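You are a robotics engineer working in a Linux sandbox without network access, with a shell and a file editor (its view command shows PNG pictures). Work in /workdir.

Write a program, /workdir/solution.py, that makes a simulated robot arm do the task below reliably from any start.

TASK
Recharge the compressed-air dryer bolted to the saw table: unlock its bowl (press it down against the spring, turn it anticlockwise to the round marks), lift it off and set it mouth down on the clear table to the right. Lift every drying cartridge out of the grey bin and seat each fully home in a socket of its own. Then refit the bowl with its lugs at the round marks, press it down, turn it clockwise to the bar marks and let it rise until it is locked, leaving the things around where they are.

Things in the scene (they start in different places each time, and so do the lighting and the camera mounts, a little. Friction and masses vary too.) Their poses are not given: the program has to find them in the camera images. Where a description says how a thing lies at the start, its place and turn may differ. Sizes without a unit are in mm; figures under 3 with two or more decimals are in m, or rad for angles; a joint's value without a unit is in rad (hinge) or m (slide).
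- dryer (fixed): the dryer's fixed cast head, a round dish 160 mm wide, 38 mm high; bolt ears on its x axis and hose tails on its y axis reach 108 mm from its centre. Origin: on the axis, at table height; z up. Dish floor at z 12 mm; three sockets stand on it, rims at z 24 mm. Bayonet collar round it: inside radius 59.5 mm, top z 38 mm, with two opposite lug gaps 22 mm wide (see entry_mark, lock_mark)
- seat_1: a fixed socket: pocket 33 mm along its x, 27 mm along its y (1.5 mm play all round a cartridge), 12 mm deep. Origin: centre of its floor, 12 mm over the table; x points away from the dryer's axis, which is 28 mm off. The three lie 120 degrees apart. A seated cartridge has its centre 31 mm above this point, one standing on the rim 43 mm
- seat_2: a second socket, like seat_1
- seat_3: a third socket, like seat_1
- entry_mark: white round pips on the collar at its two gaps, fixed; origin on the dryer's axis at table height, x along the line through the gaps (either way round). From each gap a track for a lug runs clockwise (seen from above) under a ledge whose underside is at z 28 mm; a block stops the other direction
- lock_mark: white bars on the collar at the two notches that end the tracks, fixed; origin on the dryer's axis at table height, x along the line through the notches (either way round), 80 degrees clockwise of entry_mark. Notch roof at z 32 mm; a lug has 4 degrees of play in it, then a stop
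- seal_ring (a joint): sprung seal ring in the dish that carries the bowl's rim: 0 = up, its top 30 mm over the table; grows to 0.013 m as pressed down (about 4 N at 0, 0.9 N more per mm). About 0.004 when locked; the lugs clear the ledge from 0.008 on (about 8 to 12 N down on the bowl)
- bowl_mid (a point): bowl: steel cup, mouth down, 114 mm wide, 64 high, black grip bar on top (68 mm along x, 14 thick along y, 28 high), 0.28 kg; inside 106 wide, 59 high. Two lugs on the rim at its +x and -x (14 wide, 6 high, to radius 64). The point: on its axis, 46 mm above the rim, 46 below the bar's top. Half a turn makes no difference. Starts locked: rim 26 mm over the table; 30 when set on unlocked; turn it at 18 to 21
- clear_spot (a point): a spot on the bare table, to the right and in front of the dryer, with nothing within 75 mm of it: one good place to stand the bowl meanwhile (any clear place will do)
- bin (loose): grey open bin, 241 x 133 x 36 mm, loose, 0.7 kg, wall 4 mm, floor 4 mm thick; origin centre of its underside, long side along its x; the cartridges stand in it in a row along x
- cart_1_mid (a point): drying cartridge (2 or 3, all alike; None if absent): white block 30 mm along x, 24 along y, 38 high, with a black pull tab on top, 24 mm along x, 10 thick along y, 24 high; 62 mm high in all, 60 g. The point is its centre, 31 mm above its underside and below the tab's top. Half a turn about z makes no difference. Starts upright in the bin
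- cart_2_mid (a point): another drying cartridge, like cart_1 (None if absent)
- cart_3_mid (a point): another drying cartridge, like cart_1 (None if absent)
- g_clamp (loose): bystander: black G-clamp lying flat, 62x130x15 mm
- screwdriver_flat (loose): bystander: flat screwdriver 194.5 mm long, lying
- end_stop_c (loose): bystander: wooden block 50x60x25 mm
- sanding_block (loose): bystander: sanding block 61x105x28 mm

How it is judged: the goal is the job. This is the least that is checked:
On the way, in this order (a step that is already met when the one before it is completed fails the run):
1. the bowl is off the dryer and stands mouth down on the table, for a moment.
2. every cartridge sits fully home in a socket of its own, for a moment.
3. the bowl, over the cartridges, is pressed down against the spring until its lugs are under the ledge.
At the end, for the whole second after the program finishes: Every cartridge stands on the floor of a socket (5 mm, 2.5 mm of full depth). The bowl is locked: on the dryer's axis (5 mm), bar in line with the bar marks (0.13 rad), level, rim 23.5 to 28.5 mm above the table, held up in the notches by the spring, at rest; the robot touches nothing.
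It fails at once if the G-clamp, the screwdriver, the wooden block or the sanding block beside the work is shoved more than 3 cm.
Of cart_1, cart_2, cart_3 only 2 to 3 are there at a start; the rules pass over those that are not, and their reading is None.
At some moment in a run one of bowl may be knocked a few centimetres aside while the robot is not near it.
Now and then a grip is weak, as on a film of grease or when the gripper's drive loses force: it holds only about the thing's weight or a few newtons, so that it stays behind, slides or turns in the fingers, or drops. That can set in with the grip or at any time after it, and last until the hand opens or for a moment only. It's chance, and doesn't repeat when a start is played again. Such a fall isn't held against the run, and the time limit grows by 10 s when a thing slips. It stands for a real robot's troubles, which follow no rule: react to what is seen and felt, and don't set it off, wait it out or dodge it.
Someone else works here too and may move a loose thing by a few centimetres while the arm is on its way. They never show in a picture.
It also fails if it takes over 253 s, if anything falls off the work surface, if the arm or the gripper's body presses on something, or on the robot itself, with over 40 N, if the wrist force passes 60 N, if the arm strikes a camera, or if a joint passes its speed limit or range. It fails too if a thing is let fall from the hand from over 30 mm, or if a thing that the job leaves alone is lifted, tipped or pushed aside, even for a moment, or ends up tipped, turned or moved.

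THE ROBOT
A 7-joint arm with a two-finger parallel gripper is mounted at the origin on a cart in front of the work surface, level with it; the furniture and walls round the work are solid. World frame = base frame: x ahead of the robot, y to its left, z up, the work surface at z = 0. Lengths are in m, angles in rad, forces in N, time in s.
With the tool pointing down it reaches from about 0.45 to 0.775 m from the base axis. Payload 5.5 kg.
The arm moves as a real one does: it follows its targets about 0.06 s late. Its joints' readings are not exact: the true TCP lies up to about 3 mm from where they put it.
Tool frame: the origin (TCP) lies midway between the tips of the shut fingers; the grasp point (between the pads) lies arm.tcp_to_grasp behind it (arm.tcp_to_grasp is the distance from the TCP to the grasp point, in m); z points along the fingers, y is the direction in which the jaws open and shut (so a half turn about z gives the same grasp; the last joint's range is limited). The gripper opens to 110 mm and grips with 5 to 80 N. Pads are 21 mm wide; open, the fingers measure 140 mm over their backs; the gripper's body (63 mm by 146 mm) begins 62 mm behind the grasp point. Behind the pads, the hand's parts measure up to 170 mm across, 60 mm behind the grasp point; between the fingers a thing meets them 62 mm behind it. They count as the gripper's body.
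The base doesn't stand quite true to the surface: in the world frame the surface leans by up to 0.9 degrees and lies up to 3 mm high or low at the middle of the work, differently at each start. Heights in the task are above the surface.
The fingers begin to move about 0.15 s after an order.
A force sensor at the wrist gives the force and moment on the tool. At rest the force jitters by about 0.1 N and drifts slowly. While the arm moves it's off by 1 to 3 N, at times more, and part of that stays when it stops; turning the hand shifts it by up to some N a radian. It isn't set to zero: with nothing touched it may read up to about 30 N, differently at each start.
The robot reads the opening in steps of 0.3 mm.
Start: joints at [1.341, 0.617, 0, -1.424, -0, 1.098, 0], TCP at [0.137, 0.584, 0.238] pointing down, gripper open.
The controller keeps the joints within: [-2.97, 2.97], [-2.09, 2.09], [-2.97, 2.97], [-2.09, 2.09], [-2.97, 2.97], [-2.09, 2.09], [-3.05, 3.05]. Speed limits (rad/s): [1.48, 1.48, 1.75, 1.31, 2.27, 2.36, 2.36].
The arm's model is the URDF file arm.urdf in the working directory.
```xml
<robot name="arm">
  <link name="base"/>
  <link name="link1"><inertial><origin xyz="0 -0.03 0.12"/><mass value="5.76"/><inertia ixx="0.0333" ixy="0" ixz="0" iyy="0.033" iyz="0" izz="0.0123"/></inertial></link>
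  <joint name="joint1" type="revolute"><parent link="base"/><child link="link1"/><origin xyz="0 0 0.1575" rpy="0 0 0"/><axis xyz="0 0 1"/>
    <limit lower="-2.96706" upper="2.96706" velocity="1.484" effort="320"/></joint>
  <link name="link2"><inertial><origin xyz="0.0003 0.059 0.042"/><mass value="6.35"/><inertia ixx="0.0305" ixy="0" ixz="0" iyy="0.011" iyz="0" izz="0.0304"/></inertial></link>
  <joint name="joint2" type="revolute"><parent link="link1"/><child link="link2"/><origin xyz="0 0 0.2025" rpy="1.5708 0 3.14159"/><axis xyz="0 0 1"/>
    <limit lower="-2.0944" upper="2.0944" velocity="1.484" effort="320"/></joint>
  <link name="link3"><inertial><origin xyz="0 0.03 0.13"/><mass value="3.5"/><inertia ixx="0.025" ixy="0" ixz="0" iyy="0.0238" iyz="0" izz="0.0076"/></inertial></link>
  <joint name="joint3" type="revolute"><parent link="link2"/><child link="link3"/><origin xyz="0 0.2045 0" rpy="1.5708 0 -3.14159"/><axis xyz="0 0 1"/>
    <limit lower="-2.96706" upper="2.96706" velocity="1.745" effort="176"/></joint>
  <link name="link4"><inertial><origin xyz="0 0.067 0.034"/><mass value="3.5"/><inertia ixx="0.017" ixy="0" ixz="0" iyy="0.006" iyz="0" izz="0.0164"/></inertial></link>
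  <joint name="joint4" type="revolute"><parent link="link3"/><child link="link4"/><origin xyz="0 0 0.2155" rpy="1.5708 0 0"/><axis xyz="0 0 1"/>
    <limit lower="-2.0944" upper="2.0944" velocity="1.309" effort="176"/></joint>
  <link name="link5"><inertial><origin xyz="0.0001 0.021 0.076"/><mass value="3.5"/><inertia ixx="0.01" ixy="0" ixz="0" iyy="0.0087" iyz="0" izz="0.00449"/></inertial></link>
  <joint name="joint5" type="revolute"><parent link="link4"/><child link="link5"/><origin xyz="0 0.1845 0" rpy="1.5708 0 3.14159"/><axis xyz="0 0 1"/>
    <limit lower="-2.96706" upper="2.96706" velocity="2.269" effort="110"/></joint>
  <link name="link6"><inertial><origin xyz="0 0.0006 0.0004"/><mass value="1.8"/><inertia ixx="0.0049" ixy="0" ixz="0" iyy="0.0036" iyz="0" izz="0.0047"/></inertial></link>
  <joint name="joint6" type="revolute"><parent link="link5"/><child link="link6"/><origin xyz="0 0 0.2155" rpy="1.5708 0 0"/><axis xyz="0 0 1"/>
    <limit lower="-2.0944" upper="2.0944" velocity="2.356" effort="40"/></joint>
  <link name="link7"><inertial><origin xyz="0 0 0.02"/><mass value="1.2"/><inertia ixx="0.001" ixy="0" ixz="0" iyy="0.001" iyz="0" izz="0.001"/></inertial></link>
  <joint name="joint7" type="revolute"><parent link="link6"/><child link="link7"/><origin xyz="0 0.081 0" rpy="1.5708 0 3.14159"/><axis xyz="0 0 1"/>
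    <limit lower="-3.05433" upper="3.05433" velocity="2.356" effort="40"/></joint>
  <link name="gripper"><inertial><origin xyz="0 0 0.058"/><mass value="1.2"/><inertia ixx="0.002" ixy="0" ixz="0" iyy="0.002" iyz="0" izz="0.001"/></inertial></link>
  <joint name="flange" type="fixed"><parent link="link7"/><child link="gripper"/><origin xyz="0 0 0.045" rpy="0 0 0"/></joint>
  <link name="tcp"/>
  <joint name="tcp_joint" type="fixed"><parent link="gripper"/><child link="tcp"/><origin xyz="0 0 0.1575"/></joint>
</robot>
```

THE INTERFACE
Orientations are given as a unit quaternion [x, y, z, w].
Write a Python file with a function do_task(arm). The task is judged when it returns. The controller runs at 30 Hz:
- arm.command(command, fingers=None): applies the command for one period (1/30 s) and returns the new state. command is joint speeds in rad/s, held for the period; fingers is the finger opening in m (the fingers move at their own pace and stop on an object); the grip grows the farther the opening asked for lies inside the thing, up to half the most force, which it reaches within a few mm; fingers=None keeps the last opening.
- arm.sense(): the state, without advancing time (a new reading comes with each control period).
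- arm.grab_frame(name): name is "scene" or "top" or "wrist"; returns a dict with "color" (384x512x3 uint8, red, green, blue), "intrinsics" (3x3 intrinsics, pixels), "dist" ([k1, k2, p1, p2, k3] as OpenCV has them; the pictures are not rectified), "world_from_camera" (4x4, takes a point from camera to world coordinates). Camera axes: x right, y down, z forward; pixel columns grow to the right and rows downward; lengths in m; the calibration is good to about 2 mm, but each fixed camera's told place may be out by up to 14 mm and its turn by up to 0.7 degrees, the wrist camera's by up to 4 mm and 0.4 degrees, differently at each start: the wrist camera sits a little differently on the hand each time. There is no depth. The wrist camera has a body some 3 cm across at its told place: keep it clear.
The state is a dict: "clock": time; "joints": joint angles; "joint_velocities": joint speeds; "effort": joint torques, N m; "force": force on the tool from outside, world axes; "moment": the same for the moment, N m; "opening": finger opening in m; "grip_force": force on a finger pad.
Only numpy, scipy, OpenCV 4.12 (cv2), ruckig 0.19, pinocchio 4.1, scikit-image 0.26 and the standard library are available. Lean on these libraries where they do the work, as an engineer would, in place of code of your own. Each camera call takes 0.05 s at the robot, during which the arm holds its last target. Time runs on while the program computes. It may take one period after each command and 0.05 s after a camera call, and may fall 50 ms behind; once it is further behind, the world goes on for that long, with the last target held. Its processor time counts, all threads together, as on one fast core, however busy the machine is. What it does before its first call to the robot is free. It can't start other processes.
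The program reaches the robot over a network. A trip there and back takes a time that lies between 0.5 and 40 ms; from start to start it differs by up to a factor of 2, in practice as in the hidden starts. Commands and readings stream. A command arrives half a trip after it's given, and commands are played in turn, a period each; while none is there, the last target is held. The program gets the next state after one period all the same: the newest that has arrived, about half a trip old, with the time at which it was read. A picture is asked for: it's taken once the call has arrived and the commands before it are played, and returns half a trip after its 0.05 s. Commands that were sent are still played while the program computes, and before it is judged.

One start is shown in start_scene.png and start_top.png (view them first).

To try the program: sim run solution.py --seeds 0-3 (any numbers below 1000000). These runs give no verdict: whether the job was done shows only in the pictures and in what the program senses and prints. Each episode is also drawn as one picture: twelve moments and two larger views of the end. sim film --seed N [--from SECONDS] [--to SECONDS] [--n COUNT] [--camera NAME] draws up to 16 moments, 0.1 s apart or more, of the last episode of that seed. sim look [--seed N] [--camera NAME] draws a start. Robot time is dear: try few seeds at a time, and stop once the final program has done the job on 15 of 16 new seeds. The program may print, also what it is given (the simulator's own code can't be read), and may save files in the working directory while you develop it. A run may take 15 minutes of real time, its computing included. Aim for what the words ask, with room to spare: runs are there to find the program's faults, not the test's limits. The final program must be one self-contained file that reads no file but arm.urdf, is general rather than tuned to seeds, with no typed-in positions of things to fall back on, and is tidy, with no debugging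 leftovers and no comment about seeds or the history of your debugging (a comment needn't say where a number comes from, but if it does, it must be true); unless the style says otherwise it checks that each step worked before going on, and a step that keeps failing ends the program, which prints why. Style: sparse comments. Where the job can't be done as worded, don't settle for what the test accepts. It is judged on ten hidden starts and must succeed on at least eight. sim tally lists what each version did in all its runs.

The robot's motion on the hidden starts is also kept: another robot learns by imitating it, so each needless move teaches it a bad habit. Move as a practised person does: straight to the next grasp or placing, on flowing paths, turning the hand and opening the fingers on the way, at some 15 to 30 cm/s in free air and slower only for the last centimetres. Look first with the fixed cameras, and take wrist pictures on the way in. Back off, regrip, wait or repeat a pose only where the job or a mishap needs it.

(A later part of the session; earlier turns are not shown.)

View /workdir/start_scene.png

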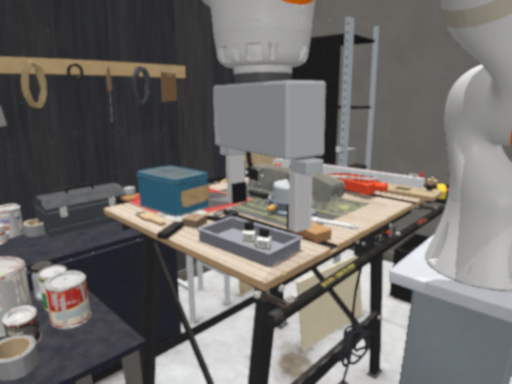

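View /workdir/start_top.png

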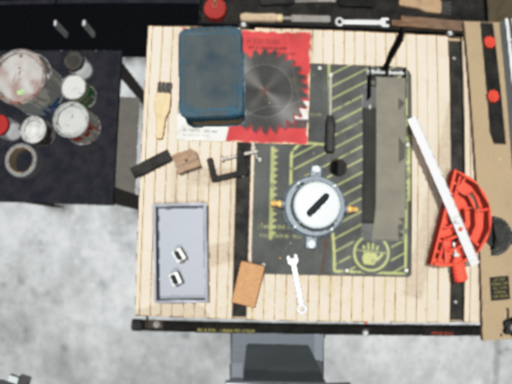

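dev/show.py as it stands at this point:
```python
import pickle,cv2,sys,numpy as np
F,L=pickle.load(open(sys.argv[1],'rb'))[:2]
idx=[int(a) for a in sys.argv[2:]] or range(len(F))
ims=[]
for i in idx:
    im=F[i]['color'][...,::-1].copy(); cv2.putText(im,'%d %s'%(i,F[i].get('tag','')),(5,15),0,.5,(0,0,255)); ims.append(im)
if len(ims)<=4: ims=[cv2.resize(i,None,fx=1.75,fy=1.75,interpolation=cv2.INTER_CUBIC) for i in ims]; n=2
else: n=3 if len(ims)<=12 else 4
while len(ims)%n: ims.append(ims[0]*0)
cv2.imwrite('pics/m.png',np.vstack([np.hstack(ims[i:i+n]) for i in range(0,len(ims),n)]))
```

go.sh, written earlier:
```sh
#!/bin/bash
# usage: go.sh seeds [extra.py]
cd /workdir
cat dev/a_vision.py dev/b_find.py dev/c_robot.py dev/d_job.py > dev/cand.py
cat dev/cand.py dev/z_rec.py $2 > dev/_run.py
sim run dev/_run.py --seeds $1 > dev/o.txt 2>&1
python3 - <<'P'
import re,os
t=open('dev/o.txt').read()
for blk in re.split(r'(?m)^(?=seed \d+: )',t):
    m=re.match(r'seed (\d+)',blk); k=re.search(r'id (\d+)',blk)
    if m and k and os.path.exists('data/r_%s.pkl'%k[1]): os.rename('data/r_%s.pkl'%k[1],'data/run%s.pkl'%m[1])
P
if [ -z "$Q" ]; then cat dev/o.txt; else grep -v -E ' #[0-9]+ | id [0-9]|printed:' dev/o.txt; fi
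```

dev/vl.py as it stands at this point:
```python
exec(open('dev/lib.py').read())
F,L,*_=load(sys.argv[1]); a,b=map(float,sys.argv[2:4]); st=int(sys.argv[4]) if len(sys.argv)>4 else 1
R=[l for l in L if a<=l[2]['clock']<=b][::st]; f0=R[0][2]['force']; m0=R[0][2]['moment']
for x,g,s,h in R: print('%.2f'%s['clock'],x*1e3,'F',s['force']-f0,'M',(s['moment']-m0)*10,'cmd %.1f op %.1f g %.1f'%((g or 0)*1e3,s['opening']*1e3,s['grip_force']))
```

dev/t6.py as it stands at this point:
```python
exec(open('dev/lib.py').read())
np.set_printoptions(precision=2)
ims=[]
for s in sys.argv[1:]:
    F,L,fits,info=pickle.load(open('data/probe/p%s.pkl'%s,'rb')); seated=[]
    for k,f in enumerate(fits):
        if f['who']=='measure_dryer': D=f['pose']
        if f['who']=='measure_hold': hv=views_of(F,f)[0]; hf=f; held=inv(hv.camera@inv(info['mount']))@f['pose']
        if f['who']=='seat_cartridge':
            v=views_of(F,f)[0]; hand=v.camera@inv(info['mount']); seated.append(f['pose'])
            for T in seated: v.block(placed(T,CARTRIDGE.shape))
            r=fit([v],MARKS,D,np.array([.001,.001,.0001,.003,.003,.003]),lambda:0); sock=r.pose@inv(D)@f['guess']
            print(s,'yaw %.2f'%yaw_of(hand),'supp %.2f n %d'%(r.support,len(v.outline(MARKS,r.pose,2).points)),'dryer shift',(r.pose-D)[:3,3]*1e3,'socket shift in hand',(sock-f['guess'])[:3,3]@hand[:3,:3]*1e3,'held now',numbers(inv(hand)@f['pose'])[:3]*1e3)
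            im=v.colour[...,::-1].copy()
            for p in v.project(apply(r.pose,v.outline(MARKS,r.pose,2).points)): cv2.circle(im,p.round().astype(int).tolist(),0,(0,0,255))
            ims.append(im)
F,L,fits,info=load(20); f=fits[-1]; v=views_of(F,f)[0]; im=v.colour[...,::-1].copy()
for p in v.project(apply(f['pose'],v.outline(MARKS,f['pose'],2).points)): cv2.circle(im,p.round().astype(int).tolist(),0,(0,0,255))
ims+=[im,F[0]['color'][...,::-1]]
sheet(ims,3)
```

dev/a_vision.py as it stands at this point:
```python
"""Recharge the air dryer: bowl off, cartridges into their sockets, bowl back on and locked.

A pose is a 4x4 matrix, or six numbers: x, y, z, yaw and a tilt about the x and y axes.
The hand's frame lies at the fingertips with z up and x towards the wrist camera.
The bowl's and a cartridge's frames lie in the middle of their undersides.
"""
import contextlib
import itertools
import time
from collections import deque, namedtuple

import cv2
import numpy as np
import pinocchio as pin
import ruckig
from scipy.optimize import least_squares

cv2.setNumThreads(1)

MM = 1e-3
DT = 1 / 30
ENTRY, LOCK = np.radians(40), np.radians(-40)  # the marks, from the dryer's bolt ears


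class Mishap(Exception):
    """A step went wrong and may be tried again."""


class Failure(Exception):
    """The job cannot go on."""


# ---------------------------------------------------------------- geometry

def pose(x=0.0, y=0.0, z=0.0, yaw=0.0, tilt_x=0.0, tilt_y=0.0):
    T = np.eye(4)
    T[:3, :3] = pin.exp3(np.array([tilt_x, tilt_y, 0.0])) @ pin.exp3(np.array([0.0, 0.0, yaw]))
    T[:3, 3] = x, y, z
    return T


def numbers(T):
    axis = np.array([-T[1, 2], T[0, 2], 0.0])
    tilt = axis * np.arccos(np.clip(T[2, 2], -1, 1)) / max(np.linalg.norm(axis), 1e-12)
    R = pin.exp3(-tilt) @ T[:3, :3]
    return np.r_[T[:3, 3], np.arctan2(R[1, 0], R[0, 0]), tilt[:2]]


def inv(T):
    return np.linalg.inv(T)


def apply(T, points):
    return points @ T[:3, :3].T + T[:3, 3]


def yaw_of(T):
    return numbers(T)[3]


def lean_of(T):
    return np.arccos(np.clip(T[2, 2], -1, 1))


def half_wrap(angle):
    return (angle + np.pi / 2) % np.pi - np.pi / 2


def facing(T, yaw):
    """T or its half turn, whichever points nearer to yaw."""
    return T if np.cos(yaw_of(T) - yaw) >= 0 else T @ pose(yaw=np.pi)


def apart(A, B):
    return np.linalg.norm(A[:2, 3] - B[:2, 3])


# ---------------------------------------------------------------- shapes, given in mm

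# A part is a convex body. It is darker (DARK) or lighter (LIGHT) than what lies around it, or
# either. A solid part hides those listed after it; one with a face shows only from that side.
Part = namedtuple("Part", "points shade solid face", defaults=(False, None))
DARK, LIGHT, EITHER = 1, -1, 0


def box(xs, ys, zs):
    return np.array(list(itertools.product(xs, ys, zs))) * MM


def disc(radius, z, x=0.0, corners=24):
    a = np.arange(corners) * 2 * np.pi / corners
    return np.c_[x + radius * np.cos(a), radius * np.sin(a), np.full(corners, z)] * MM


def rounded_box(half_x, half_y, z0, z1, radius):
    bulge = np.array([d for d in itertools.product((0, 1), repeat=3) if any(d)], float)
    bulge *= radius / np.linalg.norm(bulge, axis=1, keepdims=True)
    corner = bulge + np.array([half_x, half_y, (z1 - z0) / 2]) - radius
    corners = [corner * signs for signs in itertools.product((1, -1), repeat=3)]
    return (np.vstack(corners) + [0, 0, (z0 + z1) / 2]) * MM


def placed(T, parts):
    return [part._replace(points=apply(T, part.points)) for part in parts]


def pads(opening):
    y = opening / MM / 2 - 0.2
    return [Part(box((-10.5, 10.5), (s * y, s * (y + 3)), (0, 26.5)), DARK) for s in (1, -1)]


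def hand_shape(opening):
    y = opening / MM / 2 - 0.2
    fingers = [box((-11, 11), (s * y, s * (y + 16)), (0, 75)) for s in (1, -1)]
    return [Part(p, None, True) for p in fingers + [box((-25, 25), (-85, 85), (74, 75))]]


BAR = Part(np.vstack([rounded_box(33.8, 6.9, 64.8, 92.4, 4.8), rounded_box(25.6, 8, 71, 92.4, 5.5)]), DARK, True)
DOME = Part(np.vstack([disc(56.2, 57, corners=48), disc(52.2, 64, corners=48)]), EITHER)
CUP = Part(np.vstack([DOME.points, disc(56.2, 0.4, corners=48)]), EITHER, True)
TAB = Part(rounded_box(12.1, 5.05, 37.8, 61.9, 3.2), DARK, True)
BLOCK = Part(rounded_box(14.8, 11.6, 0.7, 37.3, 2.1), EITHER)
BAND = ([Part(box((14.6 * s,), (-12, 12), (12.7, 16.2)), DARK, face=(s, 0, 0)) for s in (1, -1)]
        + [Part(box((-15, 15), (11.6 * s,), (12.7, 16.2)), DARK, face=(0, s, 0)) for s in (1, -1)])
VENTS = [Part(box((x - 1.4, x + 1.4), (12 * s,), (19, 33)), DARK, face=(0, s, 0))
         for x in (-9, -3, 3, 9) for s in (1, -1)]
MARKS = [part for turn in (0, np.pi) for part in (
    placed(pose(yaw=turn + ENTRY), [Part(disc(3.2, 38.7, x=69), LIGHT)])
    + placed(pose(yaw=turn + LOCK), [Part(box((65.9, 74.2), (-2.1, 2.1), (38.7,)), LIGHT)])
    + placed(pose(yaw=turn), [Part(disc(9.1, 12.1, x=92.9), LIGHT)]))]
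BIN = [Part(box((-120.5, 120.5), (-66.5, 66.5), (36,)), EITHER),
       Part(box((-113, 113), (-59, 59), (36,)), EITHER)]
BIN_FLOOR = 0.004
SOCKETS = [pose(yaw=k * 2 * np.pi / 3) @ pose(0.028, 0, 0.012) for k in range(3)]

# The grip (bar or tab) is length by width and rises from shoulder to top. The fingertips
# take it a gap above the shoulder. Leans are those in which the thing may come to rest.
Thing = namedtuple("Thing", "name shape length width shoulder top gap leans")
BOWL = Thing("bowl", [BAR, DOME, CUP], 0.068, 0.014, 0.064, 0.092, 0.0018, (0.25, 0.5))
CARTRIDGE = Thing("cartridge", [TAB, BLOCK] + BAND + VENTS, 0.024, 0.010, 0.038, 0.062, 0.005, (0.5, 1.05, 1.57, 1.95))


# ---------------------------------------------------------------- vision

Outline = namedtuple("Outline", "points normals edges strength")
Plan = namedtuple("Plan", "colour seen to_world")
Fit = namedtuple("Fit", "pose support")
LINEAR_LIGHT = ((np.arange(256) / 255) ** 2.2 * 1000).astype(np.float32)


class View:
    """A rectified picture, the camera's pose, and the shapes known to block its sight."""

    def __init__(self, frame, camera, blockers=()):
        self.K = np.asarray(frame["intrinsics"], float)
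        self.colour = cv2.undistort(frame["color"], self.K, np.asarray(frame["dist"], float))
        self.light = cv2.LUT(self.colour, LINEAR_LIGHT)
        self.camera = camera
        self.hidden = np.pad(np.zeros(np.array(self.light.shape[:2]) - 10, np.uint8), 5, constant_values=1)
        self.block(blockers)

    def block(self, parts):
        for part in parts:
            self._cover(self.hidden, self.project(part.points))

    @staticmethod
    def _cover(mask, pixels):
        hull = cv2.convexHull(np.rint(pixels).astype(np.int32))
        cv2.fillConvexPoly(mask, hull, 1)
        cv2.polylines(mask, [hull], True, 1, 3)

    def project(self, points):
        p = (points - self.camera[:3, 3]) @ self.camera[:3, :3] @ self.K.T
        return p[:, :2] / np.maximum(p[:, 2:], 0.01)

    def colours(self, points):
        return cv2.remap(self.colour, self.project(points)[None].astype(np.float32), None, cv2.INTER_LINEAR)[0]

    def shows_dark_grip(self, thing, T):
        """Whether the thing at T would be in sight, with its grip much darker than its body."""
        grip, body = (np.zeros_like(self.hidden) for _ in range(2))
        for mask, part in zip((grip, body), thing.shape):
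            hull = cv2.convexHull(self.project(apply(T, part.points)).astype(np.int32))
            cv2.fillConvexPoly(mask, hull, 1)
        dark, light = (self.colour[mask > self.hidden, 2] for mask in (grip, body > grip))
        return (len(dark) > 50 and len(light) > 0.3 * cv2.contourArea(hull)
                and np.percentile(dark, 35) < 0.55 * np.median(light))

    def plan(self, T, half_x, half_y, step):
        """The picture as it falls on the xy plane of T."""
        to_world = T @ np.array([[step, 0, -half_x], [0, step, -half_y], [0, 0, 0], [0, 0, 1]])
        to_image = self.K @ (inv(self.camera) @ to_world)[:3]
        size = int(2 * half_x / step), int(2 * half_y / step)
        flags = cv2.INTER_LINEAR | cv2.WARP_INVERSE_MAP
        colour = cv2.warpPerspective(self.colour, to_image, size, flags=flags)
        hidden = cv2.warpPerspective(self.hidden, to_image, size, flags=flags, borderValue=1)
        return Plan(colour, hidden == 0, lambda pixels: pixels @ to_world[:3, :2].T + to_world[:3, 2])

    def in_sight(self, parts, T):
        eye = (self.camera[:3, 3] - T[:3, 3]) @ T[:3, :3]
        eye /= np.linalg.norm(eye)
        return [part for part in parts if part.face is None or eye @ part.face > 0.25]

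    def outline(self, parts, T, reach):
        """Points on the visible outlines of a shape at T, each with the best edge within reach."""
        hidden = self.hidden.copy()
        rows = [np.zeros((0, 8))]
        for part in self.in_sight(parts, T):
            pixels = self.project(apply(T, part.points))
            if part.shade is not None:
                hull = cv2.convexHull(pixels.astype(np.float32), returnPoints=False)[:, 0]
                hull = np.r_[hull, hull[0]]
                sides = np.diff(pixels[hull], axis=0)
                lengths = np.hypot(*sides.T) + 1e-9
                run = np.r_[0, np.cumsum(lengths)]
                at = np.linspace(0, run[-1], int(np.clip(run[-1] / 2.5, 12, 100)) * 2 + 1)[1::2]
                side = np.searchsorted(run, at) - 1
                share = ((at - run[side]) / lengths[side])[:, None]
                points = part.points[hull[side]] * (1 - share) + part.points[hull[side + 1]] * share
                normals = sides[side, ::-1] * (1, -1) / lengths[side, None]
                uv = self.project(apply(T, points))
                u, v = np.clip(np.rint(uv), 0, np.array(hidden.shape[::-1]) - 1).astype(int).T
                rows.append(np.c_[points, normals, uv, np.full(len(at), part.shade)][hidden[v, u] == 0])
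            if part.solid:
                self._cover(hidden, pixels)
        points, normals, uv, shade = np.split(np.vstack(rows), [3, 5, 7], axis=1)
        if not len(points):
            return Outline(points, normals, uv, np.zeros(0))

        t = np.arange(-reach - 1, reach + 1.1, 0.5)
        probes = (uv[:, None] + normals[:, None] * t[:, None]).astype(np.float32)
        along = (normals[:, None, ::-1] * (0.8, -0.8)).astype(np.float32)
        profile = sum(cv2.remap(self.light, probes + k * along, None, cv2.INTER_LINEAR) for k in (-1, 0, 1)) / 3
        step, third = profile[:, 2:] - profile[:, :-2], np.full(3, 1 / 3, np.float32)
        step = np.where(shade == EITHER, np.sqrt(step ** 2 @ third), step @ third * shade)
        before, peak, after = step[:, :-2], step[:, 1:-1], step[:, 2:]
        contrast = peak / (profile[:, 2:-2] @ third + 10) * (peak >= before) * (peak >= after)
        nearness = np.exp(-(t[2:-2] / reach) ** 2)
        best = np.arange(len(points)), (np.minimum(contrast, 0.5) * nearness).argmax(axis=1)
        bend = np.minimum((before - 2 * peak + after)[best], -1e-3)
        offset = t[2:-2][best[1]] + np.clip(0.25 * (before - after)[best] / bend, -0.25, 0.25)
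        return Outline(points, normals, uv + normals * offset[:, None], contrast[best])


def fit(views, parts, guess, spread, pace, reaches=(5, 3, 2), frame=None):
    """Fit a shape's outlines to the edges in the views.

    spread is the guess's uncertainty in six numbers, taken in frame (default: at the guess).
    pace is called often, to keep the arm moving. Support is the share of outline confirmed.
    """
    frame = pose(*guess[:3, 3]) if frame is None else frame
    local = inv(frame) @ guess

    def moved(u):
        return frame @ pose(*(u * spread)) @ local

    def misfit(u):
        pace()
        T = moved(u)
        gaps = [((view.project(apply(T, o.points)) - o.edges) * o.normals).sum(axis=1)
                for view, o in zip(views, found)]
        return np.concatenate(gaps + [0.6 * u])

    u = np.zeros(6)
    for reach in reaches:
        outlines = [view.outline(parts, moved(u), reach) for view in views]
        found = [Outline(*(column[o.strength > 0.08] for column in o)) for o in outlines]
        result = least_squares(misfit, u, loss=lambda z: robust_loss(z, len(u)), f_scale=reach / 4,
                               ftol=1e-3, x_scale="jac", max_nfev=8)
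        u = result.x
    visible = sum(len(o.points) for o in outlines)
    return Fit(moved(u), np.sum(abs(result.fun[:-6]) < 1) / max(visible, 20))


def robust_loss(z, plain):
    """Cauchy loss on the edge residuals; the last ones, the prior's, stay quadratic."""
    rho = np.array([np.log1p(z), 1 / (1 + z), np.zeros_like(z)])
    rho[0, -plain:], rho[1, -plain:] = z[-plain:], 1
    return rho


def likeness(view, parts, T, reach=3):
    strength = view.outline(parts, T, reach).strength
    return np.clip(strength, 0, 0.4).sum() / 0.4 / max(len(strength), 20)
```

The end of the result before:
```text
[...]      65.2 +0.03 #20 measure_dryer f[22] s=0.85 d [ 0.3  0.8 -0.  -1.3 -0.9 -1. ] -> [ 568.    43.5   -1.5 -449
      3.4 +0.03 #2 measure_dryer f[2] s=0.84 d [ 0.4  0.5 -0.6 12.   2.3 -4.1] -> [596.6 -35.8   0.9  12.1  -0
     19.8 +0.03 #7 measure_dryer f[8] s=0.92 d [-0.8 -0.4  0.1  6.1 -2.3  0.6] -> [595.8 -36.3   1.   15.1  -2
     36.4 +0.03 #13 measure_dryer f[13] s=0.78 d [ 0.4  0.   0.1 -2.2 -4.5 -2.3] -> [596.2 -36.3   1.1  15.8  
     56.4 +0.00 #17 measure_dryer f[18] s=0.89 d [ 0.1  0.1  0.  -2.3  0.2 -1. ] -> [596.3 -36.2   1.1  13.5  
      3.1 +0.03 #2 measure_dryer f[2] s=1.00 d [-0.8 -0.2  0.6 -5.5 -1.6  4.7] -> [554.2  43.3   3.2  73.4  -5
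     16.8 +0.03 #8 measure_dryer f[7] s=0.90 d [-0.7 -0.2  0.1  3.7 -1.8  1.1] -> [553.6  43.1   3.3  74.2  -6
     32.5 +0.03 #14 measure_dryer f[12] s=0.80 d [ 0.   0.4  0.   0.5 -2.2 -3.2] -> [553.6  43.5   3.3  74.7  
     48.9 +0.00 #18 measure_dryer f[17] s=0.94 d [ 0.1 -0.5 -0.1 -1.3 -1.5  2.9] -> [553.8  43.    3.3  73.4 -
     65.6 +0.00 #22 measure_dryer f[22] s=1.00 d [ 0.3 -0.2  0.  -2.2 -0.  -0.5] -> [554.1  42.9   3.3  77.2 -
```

```bash
cd /workdir; for s in 19 20 21; do cp data/run$s.pkl data/probe/q$s.pkl; done; cat > dev/t8.py <<'E'
exec(open('dev/lib.py').read())
np.set_printoptions(precision=2); ims=[]
for s,mid in (('q19',.3),('q20',.53),('q21',.9)):
    F,L,fits,info=pickle.load(open('data/probe/%s.pkl'%s,'rb'))
    f=[f for f in fits if f['who']=='measure_hold'][-1]; v=views_of(F,f)[0]; hand=v.camera@inv(info['mount'])
    print(s,'want x %.2f'%(numbers(inv(hand)@f['pose'])[0]*1e3-mid))
    for r0,z0 in ((56.2,.4),(57,.4),(57,0),(57.5,0)):
        sh=[BAR,DOME,Part(np.vstack([DOME.points,disc(r0,z0,corners=48)]),EITHER,True)]
        r=fit([v],sh,f['guess'],f['spread'],lambda:0,**f['k']); print('   ',r0,z0,'%.2f'%r.support,numbers(inv(hand)@r.pose)*1e3)
    ims.append(draw(v,BOWL.shape,f['pose'],size=640))
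sheet(ims,3)
E
python3 dev/t8.py
```

View /workdir/pics/m.png

```text
q19 want x -0.18
    56.2 0.4 0.92 [  0.12   0.   -65.69   0.1    1.2   -5.26]
    57 0.4 0.92 [ -0.62   0.06 -65.8   -0.07   1.91   6.83]
    57 0 0.92 [ -0.64   0.06 -65.81  -0.03   1.86   7.22]
    57.5 0 0.85 [ -0.99   0.11 -65.86  -0.27   2.5   12.99]
q20 want x -0.53
    56.2 0.4 0.76 [  0.    -0.28 -66.43   0.07  -2.98   1.33]
    57 0.4 0.74 [ -0.62  -0.28 -66.54   0.04  -3.    10.26]
    57 0 0.73 [ -0.63  -0.29 -66.54   0.04  -3.07  10.45]
    57.5 0 0.67 [ -0.71  -0.3  -66.56   0.4   -3.03  11.22]
q21 want x -1.34
    56.2 0.4 0.89 [ -0.44  -0.06 -66.44  -0.46  -0.18   2.51]
    57 0.4 0.86 [ -0.63  -0.05 -66.48  -0.6   -0.01   5.35]
    57 0 0.87 [ -0.6   -0.05 -66.48  -0.63  -0.05   4.8 ]
    57.5 0 0.86 [ -0.68  -0.05 -66.49  -0.54   0.04   5.89]
```

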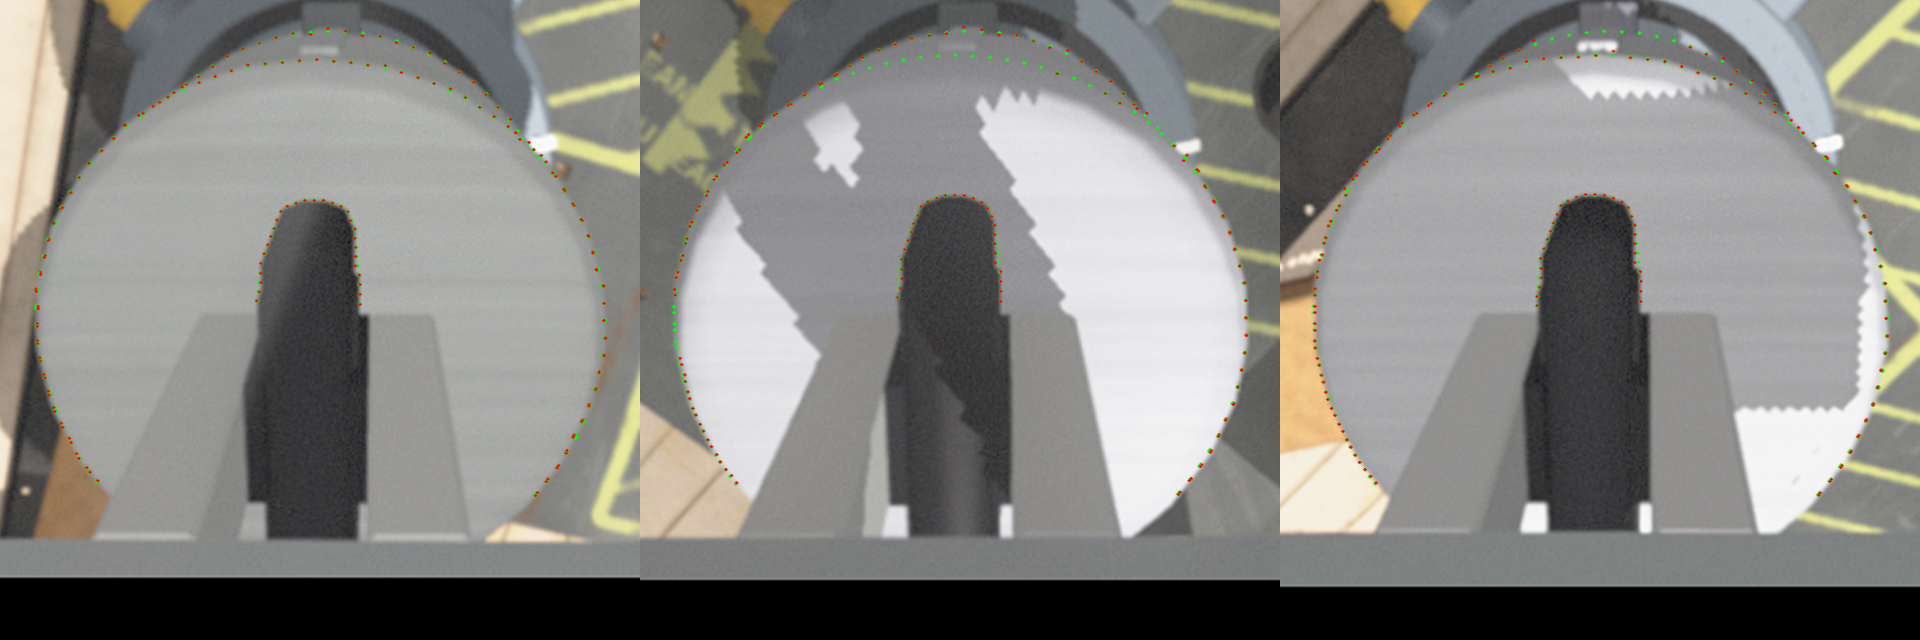

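```bash
cd /workdir; sed -i 's/disc(56.2, 0.4, corners=48)/disc(56.7, 0.4, corners=48)/' dev/a_vision.py; cat > dev/x_off.py <<'E'
import random
_md=Job.measure_dryer; _touch=Robot.touch
def md(j,view,spread):
    ok=_md(j,view,spread)
    if j.robot.held_width:
        a=random.uniform(0,6.3); d=.0021*np.array([np.cos(a),np.sin(a)]); j.dryer=pose(*d)@j.dryer; print('INJECT offset',d*1e3,'yaw %.2f'%yaw_of(j.robot.goal)); j._d0=pose(*-d)@j.dryer
    return ok
Job.measure_dryer=md
def touch(r,T,speed,lead=0.,jolt=4.):
    c=_touch(r,T,speed,lead,jolt)
    if speed==.013: print('%.1f'%r.state['clock'],'caught',c,'off',(REC.job.dryer-REC.job._d0)[:2,3]*1e3,'h %.1f'%(REC.job.height(r.goal@REC.job.held)*1e3))
    return c
Robot.touch=touch
E
Q=1 dev/go.sh 22-23 dev/x_off.py
```

```text
seed 22: ran (89.79 s, 0.05 s of it while the program computed)
  peaks (forces smoothed over 0.04 s; joint_speed as a share of its limit): {'wrist_N': 21.3, 'joint_speed': 0.78}
    INJECT offset [-0.8  2. ] yaw 0.15
    16.7 caught True off [-0.8  2. ] h 23.7
    18.3 caught False off [-0.5  1.4] h 15.5
    INJECT offset [ 1.1 -1.8] yaw -0.90
    25.3 caught True off [ 1.1 -1.8] h 23.2
    26.4 caught True off [ 1.2 -1.3] h 23.2
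    28.0 caught False off [ 0.9 -1.3] h 15.5
    INJECT offset [-1.9 -0.9] yaw 1.19
    36.0 caught False off [-1.9 -0.9] h 15.5
    INJECT offset [1.6 1.4] yaw 0.85
    43.3 caught True off [1.6 1.4] h 35.4
    44.6 caught True off [2.2 1.6] h 35.5
    45.9 caught True off [1.7 2. ] h 35.5
    46.0 s, bowl: it does not go in
    INJECT offset [1.1 1.8] yaw 0.85
    55.7 caught True off [1.1 1.8] h 35.5
    56.9 caught True off [0.9 2.6] h 35.8
    58.2 caught True off [0.5 3.2] h 35.9
    58.4 s, bowl: it does not go in
    INJECT offset [-0.7  2. ] yaw 0.84
    67.9 caught True off [-0.7  2. ] h 36.3
    69.1 caught True off [-0.9  1.7] h 36.3
    70.3 caught True off [-0.9  1.6] h 36.3
    70.5 s, bowl: it does not go in
    INJECT offset [ 0.5 -2. ] yaw 0.83
    83.1 caught True off [ 0.5 -2. ] h 35.9
    84.3 caught False off [ 0.5 -1.2] h 34.0
    Done: 3 cartridges seated and the bowl locked.
    end 88.4 weak: []
seed 23: ran (84.73 s, 0.15 s of it while the program computed)
  peaks (forces smoothed over 0.04 s; joint_speed as a share of its limit): {'wrist_N': 19.19, 'joint_speed': 0.61}; upsets: ['bowl knocked at 68.9 s']
    INJECT offset [-1.6  1.4] yaw 0.65
    16.8 caught True off [-1.6  1.4] h 22.9
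    18.4 caught False off [-1.1  0.8] h 15.5
    INJECT offset [1.6 1.4] yaw -0.39
    25.5 caught True off [1.6 1.4] h 23.8
    27.1 caught False off [1.1 0.7] h 15.5
    INJECT offset [-1.6  1.4] yaw 0.31
    34.7 caught True off [-1.6  1.4] h 36.0
    35.9 caught True off [-2.3  1.6] h 36.9
    37.0 caught True off [-2.1  0.8] h 36.0
    37.2 s, bowl: it does not go in
    INJECT offset [-2.   0.6] yaw 0.30
    47.4 caught True off [-2.   0.6] h 36.0
    48.6 caught True off [-2.5  1. ] h 36.0
    49.8 caught True off [-3.3  1.2] h 36.0
    50.0 s, bowl: it does not go in
    INJECT offset [ 2.1 -0.3] yaw 0.31
    60.2 caught True off [ 2.1 -0.3] h 35.6
    61.5 caught True off [ 2.9 -0.3] h 35.6
    62.7 caught True off [ 2.8 -0. ] h 35.6
    62.9 s, bowl: it does not go in
    Stopped: the bowl is nowhere to be seen.
    end 83.3 weak: []
seed 22 drawn, picture: /workdir/pics/film_69_22.png
seed 23 drawn, picture: /workdir/pics/film_69_23.png
2 run
```

```bash
cd /workdir; python3 dev/vl.py 22 43.0 43.7 1 | cut -c1-120; echo; python3 dev/vl.py 23 59.9 60.6 1 | cut -c1-120;  echo; python3 dev/vl.py 23 16.5 17.1 1 | cut -c1-120; sed -n '/^seed 23/,$p' dev/o.txt | awk '$1>62' | grep -v fit_stray | cut -c1-150; sed -n '/^seed 23/,$p' dev/o.txt | grep fit_stray | sort -t= -k2 -r | head -5 | cut -c1-170;  python3 dev/show.py data/run23.pkl $(python3 -c "
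import pickle;F=pickle.load(open('data/run23.pkl','rb'))[0]
print(*[i for i,f in enumerate(F) if 63<float(f['tag'])][:9])")
```

View /workdir/pics/m.png

```text
43.02 [580.4  -6.9 103.8 849.5   7.  -12.6] F [0. 0. 0.] M [0. 0. 0.] cmd 6.0 op 14.0 g 40.0
43.05 [580.4  -6.9 103.4 849.5   7.  -12.6] F [ 0.1 -0.2  0.1] M [-0. -0.  0.] cmd 6.0 op 14.0 g 40.0
43.08 [580.4  -6.9 102.9 849.5   7.  -12.6] F [ 0.2 -0.1 -0.3] M [ 0.2 -0.1 -0. ] cmd 6.0 op 14.0 g 40.0
43.12 [580.4  -6.9 102.5 849.5   7.  -12.6] F [ 0.2  0.3 -0.3] M [ 0.1 -0.1  0. ] cmd 6.0 op 14.0 g 40.0
43.15 [580.4  -6.9 102.1 849.5   7.  -12.6] F [ 0.2 -0.2 -0.5] M [ 0.  -0.1  0.1] cmd 6.0 op 14.0 g 40.0
43.18 [580.4  -6.9 101.6 849.5   7.  -12.6] F [ 0.2 -0.   0. ] M [ 0.1 -0.1  0.1] cmd 6.0 op 14.0 g 40.0
43.22 [580.4  -6.9 101.2 849.5   7.  -12.6] F [ 0.3 -0.1 -0.2] M [ 0.1 -0.1  0.1] cmd 6.0 op 14.0 g 40.0
43.25 [580.4  -6.9 100.8 849.5   7.  -12.6] F [-0.2 -0.7  0.8] M [ 0.  -0.1  0.1] cmd 6.0 op 14.0 g 40.0
43.28 [580.4  -6.9 100.4 849.5   7.  -12.6] F [-1.4 -0.3  5.3] M [ 0.3 -0.4  0.2] cmd 6.0 op 14.0 g 40.0
43.32 [580.3  -6.9 101.1 849.5   7.  -12.5] F [-1.7 -0.4 10.2] M [ 0.7 -0.8  0.2] cmd 6.0 op 14.0 g 40.0
43.35 [580.3  -6.9 101.1 849.5   7.  -12.5] F [1.3 0.5 5.5] M [ 2.  -6.9  0.1] cmd 6.0 op 14.0 g 40.0
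43.38 [580.3  -6.9 101.1 849.5   7.  -12.5] F [0.9 0.1 4.5] M [ 1.1 -3.7  0.1] cmd 6.0 op 14.0 g 40.0
43.42 [580.3  -6.9 101.1 849.5   7.  -12.5] F [ 0.6 -0.3  4.3] M [ 0.8 -3.2  0. ] cmd 6.0 op 14.0 g 40.0
43.45 [580.3  -6.9 101.1 849.5   7.  -12.5] F [ 0.4 -0.2  4.1] M [ 0.7 -3.3  0.1] cmd 6.0 op 14.0 g 40.0
43.48 [580.3  -6.9 101.1 849.5   7.  -12.5] F [ 0.6 -0.4  4.2] M [ 0.7 -3.3  0.1] cmd 6.0 op 14.0 g 40.0
43.52 [580.3  -6.9 101.1 849.5   7.  -12.5] F [ 0.6 -0.4  4.2] M [ 0.7 -3.4  0. ] cmd 6.0 op 14.0 g 40.0
43.55 [580.3  -6.9 101.2 849.5   7.  -12.5] F [ 0.4 -0.2  4.1] M [ 0.7 -3.4  0. ] cmd 6.0 op 14.0 g 40.0
43.58 [580.4  -6.9 101.4 849.5   7.  -12.5] F [ 0.7 -0.3  3.9] M [ 0.7 -3.6 -0. ] cmd 6.0 op 14.0 g 40.0
43.62 [580.4  -6.9 102.1 849.5   7.  -12.5] F [ 0.8 -0.2  2.5] M [ 0.7 -3.4 -0. ] cmd 6.0 op 14.0 g 40.0
43.65 [580.6  -6.9 103.3 849.5   7.  -12.5] F [ 0.3 -0.1 -0.4] M [-0.  -0.4 -0. ] cmd 6.0 op 14.0 g 40.0
43.68 [580.7  -6.8 104.6 849.5   7.  -12.6] F [-0.1 -0.4 -0.6] M [-0.1  0.2  0. ] cmd 6.0 op 14.0 g 40.0

59.90 [585.1  24.4 106.9 301.5  -4.5 -15.3] F [0. 0. 0.] M [0. 0. 0.] cmd 6.0 op 14.0 g 40.0
59.93 [585.1  24.4 106.5 301.5  -4.5 -15.3] F [-0.   0.1  0.2] M [-0.   0.  -0.1] cmd 6.0 op 14.0 g 40.0
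59.97 [585.1  24.4 106.  301.5  -4.5 -15.3] F [-0.   0.2 -0. ] M [ 0.   0.1 -0.1] cmd 6.0 op 14.0 g 40.0
60.00 [585.1  24.4 105.6 301.5  -4.5 -15.3] F [-0.  -0.   0.2] M [-0.   0.  -0.1] cmd 6.0 op 14.0 g 40.0
60.03 [585.1  24.4 105.2 301.5  -4.5 -15.3] F [ 0.2 -0.1  0.2] M [-0.2  0.1 -0.1] cmd 6.0 op 14.0 g 40.0
60.07 [585.1  24.4 104.7 301.5  -4.5 -15.3] F [-0.3  0.1  0.4] M [-0.1 -0.  -0.1] cmd 6.0 op 14.0 g 40.0
60.10 [585.1  24.4 104.3 301.5  -4.5 -15.3] F [-0.1 -0.1  0.6] M [-0.1  0.  -0.1] cmd 6.0 op 14.0 g 40.0
60.13 [585.1  24.4 103.9 301.5  -4.5 -15.3] F [-0.8  0.3  2.3] M [-0.2  0.1 -0.1] cmd 6.0 op 14.0 g 40.0
60.17 [585.1  24.4 103.5 301.5  -4.5 -15.3] F [-1.8  0.   8.4] M [-0.8  0.1 -0.2] cmd 6.0 op 14.0 g 40.0
60.20 [585.1  24.4 104.4 301.5  -4.5 -15.2] F [-3.4  0.6 14.7] M [-1.3  0.2 -0.5] cmd 6.0 op 14.0 g 40.0
60.23 [585.1  24.4 104.4 301.5  -4.5 -15.2] F [-0.5  0.1 11.7] M [-2.2 -5.6 -0.4] cmd 6.0 op 14.0 g 40.0
60.27 [585.1  24.4 104.4 301.5  -4.5 -15.2] F [1.3 0.1 6. ] M [-1.3 -5.6 -0. ] cmd 6.0 op 14.0 g 40.0
60.30 [585.1  24.4 104.4 301.5  -4.5 -15.2] F [ 0.5 -0.   5.2] M [-0.6 -4.6  0. ] cmd 6.0 op 14.0 g 40.0
60.33 [585.1  24.4 104.4 301.5  -4.5 -15.2] F [ 0.6 -0.   5.1] M [-0.6 -5.   0.1] cmd 6.0 op 14.0 g 40.0
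60.37 [585.1  24.4 104.4 301.5  -4.5 -15.2] F [0.5 0.1 5.3] M [-0.7 -5.1  0.1] cmd 6.0 op 14.0 g 40.0
60.40 [585.1  24.4 104.4 301.5  -4.5 -15.2] F [0.9 0.1 5.2] M [-0.7 -5.1  0. ] cmd 6.0 op 14.0 g 40.0
60.43 [585.1  24.4 104.4 301.5  -4.5 -15.2] F [0.7 0.3 5.2] M [-0.6 -5.1  0.1] cmd 6.0 op 14.0 g 40.0
60.47 [585.1  24.4 104.7 301.5  -4.5 -15.2] F [0.5 0.4 5.1] M [-0.7 -5.2  0. ] cmd 6.0 op 14.0 g 40.0
60.50 [585.2  24.4 105.4 301.5  -4.5 -15.3] F [0.8 0.2 4.4] M [-0.7 -4.5 -0. ] cmd 6.0 op 14.0 g 40.0
60.53 [585.3  24.4 106.5 301.5  -4.5 -15.3] F [-0.4  0.1  1.1] M [-0.5 -1.5 -0.1] cmd 6.0 op 14.0 g 40.0
60.57 [585.5  24.5 107.8 301.5  -4.5 -15.3] F [-0.7 -0.2 -0.8] M [-0.1  0.3 -0.2] cmd 6.0 op 14.0 g 40.0
60.60 [585.6  24.5 109.1 301.5  -4.5 -15.3] F [-0.1 -0.4 -0.4] M [-0.1  0.3 -0. ] cmd 6.0 op 14.0 g 40.0

16.51 [604.4  43.4  73.2 654.3 -11.   -4.6] F [0. 0. 0.] M [0. 0. 0.] cmd 2.0 op 10.0 g 40.0
16.54 [604.4  43.4  72.8 654.3 -11.   -4.6] F [ 0.5 -0.4  0. ] M [-0.1 -0.1  0. ] cmd 2.0 op 10.0 g 40.0
16.57 [604.5  43.4  72.3 654.3 -11.   -4.6] F [ 0.4 -0.3 -0.3] M [-0.2 -0.1  0. ] cmd 2.0 op 10.0 g 40.0
16.61 [604.5  43.4  71.9 654.3 -11.   -4.6] F [ 0.1 -0.2 -0.2] M [-0.1 -0.1  0. ] cmd 2.0 op 10.0 g 40.0
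16.64 [604.5  43.3  71.5 654.3 -11.   -4.6] F [ 0.3  0.3 -0.4] M [-0.1 -0.1  0.1] cmd 2.0 op 10.0 g 40.0
16.68 [604.5  43.3  71.  654.3 -11.   -4.6] F [ 0.3 -0.2 -0.4] M [-0.2 -0.1  0.1] cmd 2.0 op 10.0 g 40.0
16.71 [604.5  43.3  70.6 654.3 -11.   -4.6] F [ 0.   0.1 -0.7] M [-0.1 -0.1  0. ] cmd 2.0 op 10.0 g 40.0
16.74 [604.5  43.3  70.2 654.3 -11.   -4.6] F [ 0.5 -0.5 -0.2] M [-0.1 -0.2  0. ] cmd 2.0 op 10.0 g 40.0
16.77 [604.5  43.3  69.7 654.3 -11.   -4.6] F [ 0.6 -0.2 -0. ] M [-0.2 -0.1 -0. ] cmd 2.0 op 10.0 g 40.0
16.81 [604.5  43.3  69.3 654.3 -11.   -4.6] F [ 0.2 -1.2  6.1] M [-1.8  0.5  0. ] cmd 2.0 op 10.0 g 40.0
16.84 [604.5  43.3  70.2 654.2 -11.1  -4.6] F [-1.  -1.6 16. ] M [-2.5  4.7  0.2] cmd 2.0 op 10.0 g 40.0
16.88 [604.5  43.3  70.2 654.2 -11.1  -4.6] F [ 2.1 -0.9 -1. ] M [-1.6 -2.2 -0. ] cmd 2.0 op 10.0 g 40.0
16.91 [604.5  43.3  70.2 654.2 -11.1  -4.6] F [ 1.8 -2.1 -0.5] M [-4.7 -3.7  0. ] cmd 2.0 op 10.0 g 40.0
16.94 [604.5  43.3  70.2 654.2 -11.1  -4.6] F [ 1.3 -1.5 -0.4] M [-3.4 -2.7  0. ] cmd 2.0 op 10.0 g 40.0
16.98 [604.5  43.3  70.2 654.2 -11.1  -4.6] F [ 1.1 -1.3 -0.3] M [-3.2 -2.5  0. ] cmd 2.0 op 10.0 g 40.0
17.01 [604.5  43.3  70.2 654.2 -11.1  -4.6] F [ 1.2 -1.4 -0.5] M [-3.3 -2.6  0. ] cmd 2.0 op 10.0 g 40.0
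17.04 [604.5  43.3  70.2 654.2 -11.1  -4.6] F [ 1.2 -1.3 -0.7] M [-3.3 -2.8  0.1] cmd 2.0 op 10.0 g 40.0
17.07 [604.5  43.3  70.3 654.2 -11.1  -4.6] F [ 1.5 -1.4 -0.5] M [-3.4 -2.8  0. ] cmd 2.0 op 10.0 g 40.0
seed 23: ran (84.73 s, 0.15 s of it while the program computed)
  peaks (forces smoothed over 0.04 s; joint_speed as a share of its limit): {'wrist_N': 19.19, 'joint_speed': 0.61}; upsets: ['bowl knocked at 68.9 s'
  printed:
    id 1799221232627108574
    INJECT offset [-1.6  1.4] yaw 0.65
    INJECT offset [1.6 1.4] yaw -0.39
    INJECT offset [-1.6  1.4] yaw 0.31
    INJECT offset [-2.   0.6] yaw 0.30
    INJECT offset [ 2.1 -0.3] yaw 0.31
    62.7 caught True off [ 2.8 -0. ] h 35.6
    62.9 s, bowl: it does not go in
     65.4 +0.03 #27 measure_hold f[26] s=0.90 d [-0.1 -0.2  0.5  1.  -0.6  7.5] -> [ 409.2 -238.2  103.2  302.5   -7.4   -8. ]
     65.4 +0.03 #28 measure_hold f[26] s=0.90 d [-0.1 -0.2  2.9  1.2 -0.4  7.4] -> [ 409.2 -238.2  103.2  302.7   -7.2   -8.1]
     65.5 +0.03 #29 measure_hold f[26] s=0.87 d [-5.  -0.3  0.7  1.  -2.  71.8] -> [ 409.6 -238.2  103.2  302.4   -7.   -13.9]
    Stopped: the bowl is nowhere to be seen.
    end 83.3 weak: []
seed 22 drawn, picture: /workdir/pics/film_69_22.png
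seed 23 drawn, picture: /workdir/pics/film_69_23.png
     81.6 +0.03 #112 fit_stray f[32] s=0.95 d [-3.1  0.1 -0.1  9.   7.2 -2.9] -> [  351.8  -244.7     4.5 -2844.1   -14.1    -8.8]
     81.7 +0.03 #113 fit_stray f[32] s=0.95 d [ -3.1  -0.8 -11.1  -6.6   7.1  -3.4] -> [  351.8  -244.8     4.5 -2844.2   -14.2    -8.4]
     81.9 +0.03 #118 fit_stray f[32] s=0.95 d [  -6.5   -8.     4.4   -3.4 -169.6  174.3] -> [  351.8  -244.8     4.5 -2844.    -14.     -9.2]
     70.1 +0.07 #33 fit_stray f[27] s=0.89 d [  4.3  -0.6 -24.2  10.8  11.5  25. ] -> [  372.6  -243.2     4.6 -2841.9   -10.3   -36.8]
     70.0 +0.03 #31 fit_stray f[27] s=0.86 d [  1.6  -0.4 -12.3  15.8   3.8  14.9] -> [  371.6  -242.8     3.5 -2841.4    -5.9   -24.8]
```

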